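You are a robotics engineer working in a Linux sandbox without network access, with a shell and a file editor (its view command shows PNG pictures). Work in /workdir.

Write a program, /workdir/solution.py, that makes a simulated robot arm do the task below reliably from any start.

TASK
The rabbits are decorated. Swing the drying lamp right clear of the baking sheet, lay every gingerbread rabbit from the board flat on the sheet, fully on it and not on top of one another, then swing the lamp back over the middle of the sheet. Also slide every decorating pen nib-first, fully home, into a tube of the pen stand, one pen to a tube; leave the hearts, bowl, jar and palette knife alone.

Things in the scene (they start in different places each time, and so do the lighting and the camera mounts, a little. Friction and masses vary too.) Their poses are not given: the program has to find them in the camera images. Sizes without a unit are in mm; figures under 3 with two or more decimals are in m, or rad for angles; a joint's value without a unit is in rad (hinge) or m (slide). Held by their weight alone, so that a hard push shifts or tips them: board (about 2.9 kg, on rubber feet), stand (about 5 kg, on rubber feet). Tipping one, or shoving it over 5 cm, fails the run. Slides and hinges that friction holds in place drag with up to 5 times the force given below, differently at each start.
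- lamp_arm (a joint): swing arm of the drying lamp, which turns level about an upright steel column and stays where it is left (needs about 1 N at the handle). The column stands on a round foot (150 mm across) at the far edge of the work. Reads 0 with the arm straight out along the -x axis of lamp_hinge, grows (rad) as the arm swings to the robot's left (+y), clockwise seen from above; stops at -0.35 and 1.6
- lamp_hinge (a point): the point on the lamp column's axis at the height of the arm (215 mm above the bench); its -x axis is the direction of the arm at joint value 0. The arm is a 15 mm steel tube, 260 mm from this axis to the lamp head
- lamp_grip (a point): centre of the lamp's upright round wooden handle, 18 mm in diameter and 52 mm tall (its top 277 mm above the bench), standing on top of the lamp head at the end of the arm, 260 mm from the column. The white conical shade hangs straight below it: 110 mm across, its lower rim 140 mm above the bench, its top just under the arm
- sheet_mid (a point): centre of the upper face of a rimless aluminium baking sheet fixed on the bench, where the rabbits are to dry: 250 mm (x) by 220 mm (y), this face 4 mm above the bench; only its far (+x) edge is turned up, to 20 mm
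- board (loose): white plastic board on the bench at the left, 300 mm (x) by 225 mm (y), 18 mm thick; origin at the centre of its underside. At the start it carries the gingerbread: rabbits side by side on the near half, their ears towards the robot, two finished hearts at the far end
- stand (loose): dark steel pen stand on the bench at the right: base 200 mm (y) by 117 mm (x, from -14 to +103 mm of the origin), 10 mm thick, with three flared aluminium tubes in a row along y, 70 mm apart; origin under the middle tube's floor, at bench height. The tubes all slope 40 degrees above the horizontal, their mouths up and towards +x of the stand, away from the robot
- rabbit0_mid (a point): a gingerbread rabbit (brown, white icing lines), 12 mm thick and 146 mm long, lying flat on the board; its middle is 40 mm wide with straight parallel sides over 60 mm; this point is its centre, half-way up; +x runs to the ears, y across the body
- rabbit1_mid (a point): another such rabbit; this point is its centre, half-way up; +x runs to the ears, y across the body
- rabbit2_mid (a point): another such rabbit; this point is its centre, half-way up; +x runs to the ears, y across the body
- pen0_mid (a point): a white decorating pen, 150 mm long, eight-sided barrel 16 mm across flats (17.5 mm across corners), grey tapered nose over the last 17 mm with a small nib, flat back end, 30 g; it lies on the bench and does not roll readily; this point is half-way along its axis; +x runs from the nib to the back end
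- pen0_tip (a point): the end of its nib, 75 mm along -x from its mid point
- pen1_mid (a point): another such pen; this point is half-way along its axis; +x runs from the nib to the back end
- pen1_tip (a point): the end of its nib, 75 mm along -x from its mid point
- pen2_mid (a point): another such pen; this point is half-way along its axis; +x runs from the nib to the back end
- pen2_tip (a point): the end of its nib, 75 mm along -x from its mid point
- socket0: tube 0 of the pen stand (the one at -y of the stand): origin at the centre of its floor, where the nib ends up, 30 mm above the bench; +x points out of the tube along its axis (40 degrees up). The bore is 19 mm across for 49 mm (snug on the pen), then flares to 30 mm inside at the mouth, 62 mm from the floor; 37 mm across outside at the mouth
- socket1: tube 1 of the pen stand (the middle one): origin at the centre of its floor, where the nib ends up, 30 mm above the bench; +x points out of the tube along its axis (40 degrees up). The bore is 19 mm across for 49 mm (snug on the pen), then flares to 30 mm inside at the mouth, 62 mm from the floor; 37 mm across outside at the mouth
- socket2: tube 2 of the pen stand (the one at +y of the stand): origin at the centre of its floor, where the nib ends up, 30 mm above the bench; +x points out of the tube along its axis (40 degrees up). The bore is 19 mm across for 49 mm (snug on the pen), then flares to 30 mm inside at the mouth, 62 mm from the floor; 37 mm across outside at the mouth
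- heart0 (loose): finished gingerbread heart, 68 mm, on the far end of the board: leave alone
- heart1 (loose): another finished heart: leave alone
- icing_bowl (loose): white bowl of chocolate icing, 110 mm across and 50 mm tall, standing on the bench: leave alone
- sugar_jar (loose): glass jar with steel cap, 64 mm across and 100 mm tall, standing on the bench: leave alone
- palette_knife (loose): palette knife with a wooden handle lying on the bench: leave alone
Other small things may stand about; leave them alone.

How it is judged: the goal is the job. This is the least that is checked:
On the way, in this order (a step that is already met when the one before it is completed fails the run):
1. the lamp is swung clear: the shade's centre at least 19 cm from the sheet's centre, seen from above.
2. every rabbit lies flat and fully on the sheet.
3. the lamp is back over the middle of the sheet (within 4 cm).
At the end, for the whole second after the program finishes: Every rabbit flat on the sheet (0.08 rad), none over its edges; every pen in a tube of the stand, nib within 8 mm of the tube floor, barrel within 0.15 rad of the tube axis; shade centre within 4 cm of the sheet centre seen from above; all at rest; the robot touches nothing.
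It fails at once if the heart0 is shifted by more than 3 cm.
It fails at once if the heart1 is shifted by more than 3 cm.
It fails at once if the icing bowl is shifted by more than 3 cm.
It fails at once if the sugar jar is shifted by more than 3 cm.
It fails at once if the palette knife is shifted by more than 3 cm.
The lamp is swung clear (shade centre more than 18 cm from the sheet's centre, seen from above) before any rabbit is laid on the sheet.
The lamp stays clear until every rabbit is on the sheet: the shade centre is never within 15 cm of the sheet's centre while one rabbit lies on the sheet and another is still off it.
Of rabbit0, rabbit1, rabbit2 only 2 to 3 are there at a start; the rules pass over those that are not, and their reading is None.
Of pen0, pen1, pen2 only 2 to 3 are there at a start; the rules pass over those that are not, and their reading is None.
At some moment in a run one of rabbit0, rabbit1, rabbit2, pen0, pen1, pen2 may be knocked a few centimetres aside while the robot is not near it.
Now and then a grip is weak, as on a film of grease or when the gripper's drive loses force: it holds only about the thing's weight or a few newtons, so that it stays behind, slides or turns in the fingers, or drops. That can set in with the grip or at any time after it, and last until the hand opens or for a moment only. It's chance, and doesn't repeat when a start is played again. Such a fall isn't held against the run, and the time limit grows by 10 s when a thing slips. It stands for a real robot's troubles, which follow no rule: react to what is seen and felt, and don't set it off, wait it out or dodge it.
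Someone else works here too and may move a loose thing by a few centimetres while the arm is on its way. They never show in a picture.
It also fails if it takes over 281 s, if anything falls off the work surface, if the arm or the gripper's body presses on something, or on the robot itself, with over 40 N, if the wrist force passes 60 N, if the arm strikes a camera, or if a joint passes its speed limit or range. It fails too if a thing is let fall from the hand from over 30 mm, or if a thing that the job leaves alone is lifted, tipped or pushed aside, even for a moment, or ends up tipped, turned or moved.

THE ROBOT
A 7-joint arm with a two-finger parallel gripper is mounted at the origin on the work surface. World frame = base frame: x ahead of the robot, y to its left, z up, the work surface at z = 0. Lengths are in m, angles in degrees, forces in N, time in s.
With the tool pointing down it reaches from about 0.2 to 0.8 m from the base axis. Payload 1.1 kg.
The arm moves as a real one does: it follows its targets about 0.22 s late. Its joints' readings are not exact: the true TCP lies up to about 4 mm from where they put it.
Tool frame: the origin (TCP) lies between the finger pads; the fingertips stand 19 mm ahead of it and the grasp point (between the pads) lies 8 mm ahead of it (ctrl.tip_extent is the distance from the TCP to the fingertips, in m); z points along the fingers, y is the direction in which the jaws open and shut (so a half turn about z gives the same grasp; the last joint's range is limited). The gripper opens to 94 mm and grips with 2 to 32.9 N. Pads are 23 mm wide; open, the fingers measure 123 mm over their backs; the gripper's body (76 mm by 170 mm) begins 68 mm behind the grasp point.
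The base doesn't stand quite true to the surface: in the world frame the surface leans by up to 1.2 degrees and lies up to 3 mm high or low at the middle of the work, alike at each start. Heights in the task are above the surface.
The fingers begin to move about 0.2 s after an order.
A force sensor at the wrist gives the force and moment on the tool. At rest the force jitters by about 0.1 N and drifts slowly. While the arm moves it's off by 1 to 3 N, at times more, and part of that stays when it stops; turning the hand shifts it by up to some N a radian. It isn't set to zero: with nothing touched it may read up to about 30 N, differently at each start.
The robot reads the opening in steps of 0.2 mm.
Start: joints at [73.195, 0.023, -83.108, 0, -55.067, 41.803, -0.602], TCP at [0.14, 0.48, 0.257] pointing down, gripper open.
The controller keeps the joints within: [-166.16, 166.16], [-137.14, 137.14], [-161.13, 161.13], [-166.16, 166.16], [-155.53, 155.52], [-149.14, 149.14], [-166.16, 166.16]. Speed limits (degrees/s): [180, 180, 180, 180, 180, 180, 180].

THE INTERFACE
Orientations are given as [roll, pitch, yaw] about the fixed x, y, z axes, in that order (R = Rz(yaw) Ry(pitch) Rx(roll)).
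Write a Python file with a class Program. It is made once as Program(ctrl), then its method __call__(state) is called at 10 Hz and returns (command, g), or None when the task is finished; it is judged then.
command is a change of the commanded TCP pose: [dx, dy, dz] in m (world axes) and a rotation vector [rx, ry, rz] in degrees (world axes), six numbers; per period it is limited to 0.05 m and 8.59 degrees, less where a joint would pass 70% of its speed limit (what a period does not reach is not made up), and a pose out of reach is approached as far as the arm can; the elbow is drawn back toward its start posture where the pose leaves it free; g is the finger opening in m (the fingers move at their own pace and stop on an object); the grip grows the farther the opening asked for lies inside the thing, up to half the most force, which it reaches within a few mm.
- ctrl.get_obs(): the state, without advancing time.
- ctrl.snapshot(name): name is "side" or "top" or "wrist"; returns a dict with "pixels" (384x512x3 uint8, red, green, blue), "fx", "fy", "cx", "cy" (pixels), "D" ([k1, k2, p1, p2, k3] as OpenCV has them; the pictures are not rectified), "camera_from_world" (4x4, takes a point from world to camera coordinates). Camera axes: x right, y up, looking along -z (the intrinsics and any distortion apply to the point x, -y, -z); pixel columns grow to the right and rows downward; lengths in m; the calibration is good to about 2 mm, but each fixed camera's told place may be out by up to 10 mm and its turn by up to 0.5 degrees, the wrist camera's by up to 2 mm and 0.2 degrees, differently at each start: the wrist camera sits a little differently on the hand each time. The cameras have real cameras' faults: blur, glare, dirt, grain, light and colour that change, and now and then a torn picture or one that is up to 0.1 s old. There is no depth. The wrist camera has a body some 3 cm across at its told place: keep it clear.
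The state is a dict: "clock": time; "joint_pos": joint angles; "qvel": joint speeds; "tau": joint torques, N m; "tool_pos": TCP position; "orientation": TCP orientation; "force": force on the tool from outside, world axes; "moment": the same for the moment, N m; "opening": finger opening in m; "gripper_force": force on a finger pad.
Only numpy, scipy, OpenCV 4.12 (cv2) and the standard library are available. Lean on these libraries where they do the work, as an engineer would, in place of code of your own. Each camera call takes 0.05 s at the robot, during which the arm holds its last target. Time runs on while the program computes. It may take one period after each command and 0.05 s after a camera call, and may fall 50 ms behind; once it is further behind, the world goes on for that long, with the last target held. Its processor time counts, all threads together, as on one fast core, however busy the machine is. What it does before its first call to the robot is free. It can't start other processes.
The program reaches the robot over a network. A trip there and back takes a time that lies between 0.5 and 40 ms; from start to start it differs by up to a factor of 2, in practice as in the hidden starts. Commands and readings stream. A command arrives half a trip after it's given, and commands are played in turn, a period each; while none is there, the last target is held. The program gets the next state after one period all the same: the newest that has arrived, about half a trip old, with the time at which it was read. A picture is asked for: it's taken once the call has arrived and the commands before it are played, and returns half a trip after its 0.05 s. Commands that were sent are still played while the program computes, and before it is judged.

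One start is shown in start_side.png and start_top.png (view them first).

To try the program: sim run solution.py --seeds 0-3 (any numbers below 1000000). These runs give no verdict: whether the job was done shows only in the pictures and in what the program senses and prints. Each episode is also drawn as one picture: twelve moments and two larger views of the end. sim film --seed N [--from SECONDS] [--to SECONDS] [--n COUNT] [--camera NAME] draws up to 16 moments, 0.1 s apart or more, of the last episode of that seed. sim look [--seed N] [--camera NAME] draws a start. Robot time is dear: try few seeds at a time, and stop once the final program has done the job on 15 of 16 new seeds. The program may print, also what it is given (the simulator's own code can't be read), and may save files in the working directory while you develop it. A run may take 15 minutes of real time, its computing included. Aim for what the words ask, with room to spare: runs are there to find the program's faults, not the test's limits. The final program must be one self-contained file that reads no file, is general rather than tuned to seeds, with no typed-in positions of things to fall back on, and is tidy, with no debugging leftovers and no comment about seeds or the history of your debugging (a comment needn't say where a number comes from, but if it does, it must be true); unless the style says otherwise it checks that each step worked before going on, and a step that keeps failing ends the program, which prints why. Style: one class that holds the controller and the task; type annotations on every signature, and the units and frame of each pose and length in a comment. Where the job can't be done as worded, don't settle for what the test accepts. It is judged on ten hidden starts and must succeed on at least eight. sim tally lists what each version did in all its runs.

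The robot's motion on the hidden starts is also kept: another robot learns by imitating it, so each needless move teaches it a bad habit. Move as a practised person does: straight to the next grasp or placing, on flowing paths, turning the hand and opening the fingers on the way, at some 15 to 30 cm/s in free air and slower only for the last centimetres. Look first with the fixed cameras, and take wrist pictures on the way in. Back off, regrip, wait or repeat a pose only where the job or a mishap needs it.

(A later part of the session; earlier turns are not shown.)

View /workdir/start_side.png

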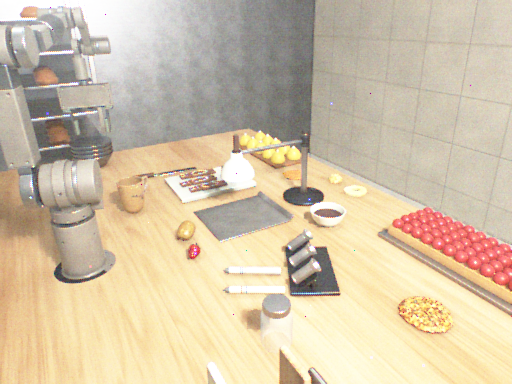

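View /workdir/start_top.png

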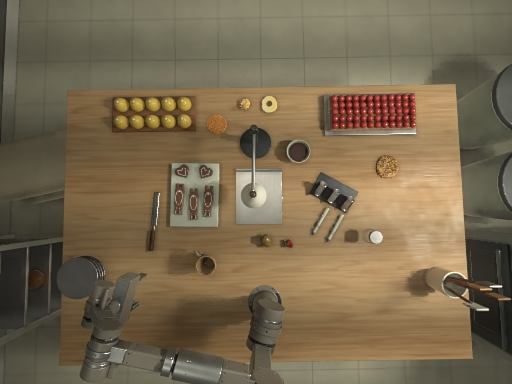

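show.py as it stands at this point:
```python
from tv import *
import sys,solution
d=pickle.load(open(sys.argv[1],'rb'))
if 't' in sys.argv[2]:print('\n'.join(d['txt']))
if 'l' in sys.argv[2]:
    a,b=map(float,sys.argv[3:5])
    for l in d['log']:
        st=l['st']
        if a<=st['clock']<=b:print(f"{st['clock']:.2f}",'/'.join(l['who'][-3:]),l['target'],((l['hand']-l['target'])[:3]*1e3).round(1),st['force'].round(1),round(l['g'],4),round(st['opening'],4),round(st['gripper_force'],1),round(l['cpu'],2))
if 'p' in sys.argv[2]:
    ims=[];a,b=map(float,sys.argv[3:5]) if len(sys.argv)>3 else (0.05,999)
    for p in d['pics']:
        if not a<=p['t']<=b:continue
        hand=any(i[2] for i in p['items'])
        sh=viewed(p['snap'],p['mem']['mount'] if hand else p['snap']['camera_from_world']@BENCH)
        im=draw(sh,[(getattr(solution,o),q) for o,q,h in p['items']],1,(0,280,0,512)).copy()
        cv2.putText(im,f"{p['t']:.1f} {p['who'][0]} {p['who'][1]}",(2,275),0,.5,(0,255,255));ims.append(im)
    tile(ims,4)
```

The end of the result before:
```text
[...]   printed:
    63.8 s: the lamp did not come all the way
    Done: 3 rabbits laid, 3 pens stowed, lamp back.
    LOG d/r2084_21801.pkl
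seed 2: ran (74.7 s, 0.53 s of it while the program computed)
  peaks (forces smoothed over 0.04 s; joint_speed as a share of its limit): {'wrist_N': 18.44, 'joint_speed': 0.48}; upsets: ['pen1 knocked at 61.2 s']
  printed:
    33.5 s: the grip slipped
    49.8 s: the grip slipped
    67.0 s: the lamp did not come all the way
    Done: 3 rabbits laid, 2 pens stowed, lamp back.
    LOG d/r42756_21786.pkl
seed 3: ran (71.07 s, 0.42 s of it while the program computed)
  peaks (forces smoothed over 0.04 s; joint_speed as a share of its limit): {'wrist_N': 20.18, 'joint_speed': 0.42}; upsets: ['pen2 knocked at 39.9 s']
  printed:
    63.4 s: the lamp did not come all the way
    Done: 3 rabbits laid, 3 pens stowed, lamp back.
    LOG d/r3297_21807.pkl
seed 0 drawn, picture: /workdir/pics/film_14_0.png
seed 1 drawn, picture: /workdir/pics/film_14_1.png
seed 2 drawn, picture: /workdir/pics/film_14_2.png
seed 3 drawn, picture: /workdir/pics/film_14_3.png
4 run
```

```bash
cd /workdir; python3 show.py d/r8704_21809.pkl tp 28 90 | sed 's/array//g' | awk '$1>27 || $2=="lamp"'; for f in d/r2084_21801.pkl d/r42756_21786.pkl d/r3297_21807.pkl; do echo $f; python3 show.py $f t | sed 's/array//g' | grep -E "held|insert|seated|stand|lamp|lower 0.0[0-9]"; done
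```

View /workdir/d/a.png

View /workdir/pics/film_14_0.png

```text
3.3 lamp [ 0.7622  0.0232 -0.0033 -0.2362  0.    ] sheet [ 0.5137  0.0398 -0.0007 -0.0507  0.    ] goal -1.4039203669046145
27.7 lower 0.0
27.9 rabbits [(([0.5166, 0.1051, 0.0093, 3.0962, 0.    ]), 0.95)] board [ 0.5243  0.329  -0.0008  0.0322  0.    ]
30.8 stand True [ 0.4554 -0.2882 -0.0006 -0.5988  0.    ] 0.91
30.8 pens [(([ 0.3648, -0.234 ,  0.0074, -0.6881,  0.    ]), 0.93), (([ 0.3202, -0.3022,  0.0074, -0.5307,  0.    ]), 0.88)]
30.8 plan [ 0.3749 -0.2423  0.0124 -0.6881  0.    ] 0.032 0.0477
30.8 plan [ 0.3314 -0.3088  0.0124 -0.5307  0.    ] 0.032 0.0474
32.6 lower 0.0
33.6 held [-0.013 -0.    -0.006  0.     0.   ] [-0.0078 -0.001  -0.0078  0.0023  0.1557]
35.0 held [-0.013 -0.    -0.006  0.     0.   ] [-0.0095 -0.0012 -0.0095  0.0023  0.1354]
38.0 held [-0.0095 -0.0012 -0.0095  0.0023  0.1354] [-0.0123 -0.0012 -0.0076  0.0032  0.0387]
38.0 insert False offset [0.0637 0.0003 0.0118] peakF 17.3
40.4 stand True [ 0.4555 -0.2883 -0.001  -0.5991  0.    ] 0.87
41.8 held [-0.0095 -0.0012 -0.0095  0.0023  0.1354] [-0.0113 -0.0012 -0.0076  0.0029  0.0356]
44.6 held [-0.0113 -0.0012 -0.0095  0.0023  0.1354] [-0.0111 -0.0012 -0.0071  0.0017  0.0213]
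44.6 insert False offset [0.0619 0.0001 0.0108] peakF 17.3
48.8 lower 0.0
50.6 stand True [ 0.4555 -0.2882 -0.0004 -0.5981  0.    ] 0.9
50.6 pens [(([ 0.3651, -0.2343,  0.0076, -0.6853,  0.    ]), 0.97), (([ 0.3202, -0.3022,  0.0076, -0.5304,  0.    ]), 0.89)]
50.6 plan [ 0.3751 -0.2425  0.0126 -0.6853  0.    ] 0.032 0.0477
50.6 plan [ 0.3314 -0.3088  0.0126 -0.5304  0.    ] 0.032 0.0474
52.4 lower 0.0
53.4 held [-0.0131 -0.     -0.006   0.      0.    ] [-0.0066 -0.0009 -0.0088  0.0025  0.1946]
54.8 held [-0.0131 -0.     -0.006   0.      0.    ] [-0.0101 -0.0012 -0.0059  0.002   0.0344]
57.7 insert True offset [0.0039 0.0002 0.0005] peakF 8.0
58.0 seated True [ 0.0015  0.0004 -0.0024] 0.94
60.0 stand True [ 0.4559 -0.2883 -0.0007 -0.5994  0.    ] 0.87
60.0 pens [(([ 0.3206, -0.3018,  0.0073, -0.5321,  0.    ]), 0.91)]
60.0 plan [ 0.3319 -0.3084  0.0123 -0.5321  0.    ] 0.032 0.0775
61.8 lower 0.0
62.8 held [-0.0131 -0.     -0.006   0.      0.    ] [-0.0079 -0.001  -0.0078  0.0021  0.1611]
64.1 held [-0.0131 -0.     -0.006   0.      0.    ] [-0.0091 -0.0011 -0.007   0.0012  0.0873]
67.0 insert True offset [ 0.005  -0.0002  0.0006] peakF 7.4
67.3 seated True [ 0.0023  0.0004 -0.0021] 0.97
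67.3 rabbits [(([ 0.5129, -0.0225,  0.0093,  3.0841,  0.    ]), 0.85), (([0.5166, 0.042 , 0.0093, 3.0987, 0.    ]), 0.7)] board [ 0.5243  0.329  -0.0008  0.0322  0.    ]
70.8 rabbits [(([0.5117, 0.0396, 0.0093, 3.0987, 0.    ]), 0.95), (([ 0.509 , -0.0267,  0.0093,  3.0998,  0.    ]), 0.91), (([0.4516, 0.1172, 0.0093, 3.0708, 0.    ]), 0.85)] board [ 0.5236  0.3301 -0.0014  0.0317  0.    ]
72.7 rabbits [(([0.5137, 0.0407, 0.0093, 3.0367, 0.    ]), 0.7), (([0.4523, 0.1159, 0.0093, 3.0877, 0.    ]), 0.97)] board [ 0.5236  0.3303 -0.0014  0.0271  0.    ]
72.7 plan [ 0.4523  0.1159  0.0163 -0.0539  0.    ] 0.056 0.0233
74.2 lower 0.0
76.1 lower 0.0
76.3 rabbits [(([0.5182, 0.1053, 0.0093, 3.091 , 0.    ]), 0.95)] board [ 0.5236  0.3303 -0.0014  0.0271  0.    ]
76.3 lamp [ 0.7622  0.0232 -0.0033 -1.403   0.    ] sheet [ 0.5137  0.0398 -0.0007 -0.0507  0.    ] goal -0.06639217868679535
79.2 lower 0.0
d/r2084_21801.pkl
3.5 lamp [ 0.7564  0.0374 -0.0048  0.1535  0.    ] sheet [ 0.4927  0.0372 -0.0005  0.0435  0.    ] goal -1.2494376006943164
31.3 stand True [ 0.4413 -0.2975  0.0006 -0.6724  0.    ] 0.91
34.3 held [-0.013 -0.    -0.006  0.     0.   ] [-0.013   0.0012 -0.006   0.0019  0.0387]
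35.6 held [-0.013 -0.    -0.006  0.     0.   ] [-0.012   0.001  -0.006   0.0031  0.0048]
38.1 insert True offset [0.0013 0.0007 0.0004] peakF 6.3
38.5 seated True [ 0.0028  0.0004 -0.0028] 0.99
40.3 stand True [ 0.4414 -0.2976  0.0003 -0.6715  0.    ] 0.89
43.2 held [-0.0131 -0.     -0.006   0.      0.    ] [-0.0121  0.0008 -0.0073  0.0044  0.0752]
44.5 held [-0.0131 -0.     -0.006   0.      0.    ] [-0.0101  0.001  -0.0071  0.0022  0.0848]
47.1 insert True offset [0.0036 0.0005 0.0003] peakF 6.1
47.4 seated True [ 0.0024  0.0004 -0.0022] 1.0
49.5 stand True [ 0.4417 -0.2977  0.0005 -0.6686  0.    ] 0.85
52.4 held [-0.0131 -0.     -0.0061  0.      0.    ] [-0.0141  0.0008 -0.0061  0.0047  0.0019]
53.7 held [-0.0131 -0.     -0.0061  0.      0.    ] [-0.0121  0.0008 -0.006   0.0039  0.0169]
56.4 insert True offset [0.0012 0.0002 0.0005] peakF 7.5
56.7 seated True [ 0.0016  0.0005 -0.0026] 0.99
56.7 lamp [ 0.7564  0.0374 -0.0048 -1.2478  0.    ] sheet [ 0.4927  0.0372 -0.0005  0.0435  0.    ] goal 0.0005623993056835353
d/r42756_21786.pkl
3.3 lamp [ 0.7447  0.0222 -0.0031 -0.1061  0.    ] sheet [ 0.4903  0.0246 -0.0008 -0.0727  0.    ] goal -1.3459187197076323
30.9 stand True [ 0.4561 -0.2979 -0.0022 -0.5816  0.    ] 0.92
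36.7 stand True [ 0.4534 -0.2949  0.0064 -0.5779  0.    ] 0.82
39.6 held [-0.0131 -0.     -0.006   0.      0.    ] [-0.0198 -0.0004 -0.0026 -0.0027 -0.1227]
40.9 held [-0.0131 -0.     -0.006   0.      0.    ] [-0.0197 -0.0006 -0.0022 -0.0043 -0.1798]
44.7 insert True offset [-0.0004  0.      0.0028] peakF 10.1
45.0 seated True [ 0.0001  0.0003 -0.0018] 0.93
47.0 stand True [ 0.4572 -0.2972 -0.003  -0.5795  0.    ] 0.89
49.0 lower 0.003381243762545552
52.9 stand True [ 0.457  -0.2974 -0.0025 -0.5796  0.    ] 0.88
55.7 held [-0.014   0.     -0.0073  0.      0.    ] [-0.0099 -0.0007 -0.0081  0.0011  0.1368]
57.0 held [-0.014   0.     -0.0073  0.      0.    ] [-0.011  -0.001  -0.0071  0.0016  0.0589]
59.5 insert True offset [ 0.0048 -0.0001  0.0004] peakF 6.7
59.8 seated True [ 0.0023  0.0006 -0.002 ] 0.95
59.8 lamp [ 0.7447  0.0222 -0.0031 -1.3444  0.    ] sheet [ 0.4903  0.0246 -0.0008 -0.0727  0.    ] goal -0.009580443533983268
d/r3297_21807.pkl
3.5 lamp [ 0.7387  0.0223 -0.0024  0.2473  0.    ] sheet [ 0.4753  0.0213 -0.0006  0.0243  0.    ] goal -1.2459132626571825
31.4 stand True [ 0.4498 -0.2933 -0.0005 -0.6339  0.    ] 0.91
34.3 held [-0.013 -0.    -0.006  0.     0.   ] [-0.0089 -0.0002 -0.0042  0.0012  0.0978]
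35.7 held [-0.013 -0.    -0.006  0.     0.   ] [-0.0099 -0.0007 -0.0047  0.0007 -0.0183]
38.2 insert True offset [0.0044 0.0006 0.0006] peakF 7.4
38.5 seated True [ 0.0054  0.0008 -0.0023] 0.92
40.4 stand True [ 0.4502 -0.2932 -0.0005 -0.6346  0.    ] 0.9
43.2 held [-0.0132 -0.     -0.006   0.      0.    ] [-0.0101 -0.0004 -0.0045  0.0013  0.059 ]
44.6 held [-0.0132 -0.     -0.006   0.      0.    ] [-0.0101 -0.0006 -0.0047  0.0006 -0.0048]
47.1 insert True offset [0.0042 0.0006 0.0008] peakF 6.8
47.4 seated True [ 0.0053  0.0004 -0.0021] 0.93
49.3 stand True [ 0.4511 -0.2928 -0.0008 -0.6337  0.    ] 0.85
52.1 held [-0.013  -0.     -0.0061  0.      0.    ] [-0.0089 -0.0004 -0.0045  0.0008  0.0488]
53.5 held [-0.013  -0.     -0.0061  0.      0.    ] [-0.0099 -0.0007 -0.0047  0.     -0.0094]
56.0 insert True offset [ 0.0042 -0.0001  0.0006] peakF 5.6
56.3 seated True [ 0.0033  0.0004 -0.0021] 0.97
56.3 lamp [ 0.7387  0.0223 -0.0024 -1.2466  0.    ] sheet [ 0.4753  0.0213 -0.0006  0.0243  0.    ] goal 0.004086737342817533
```

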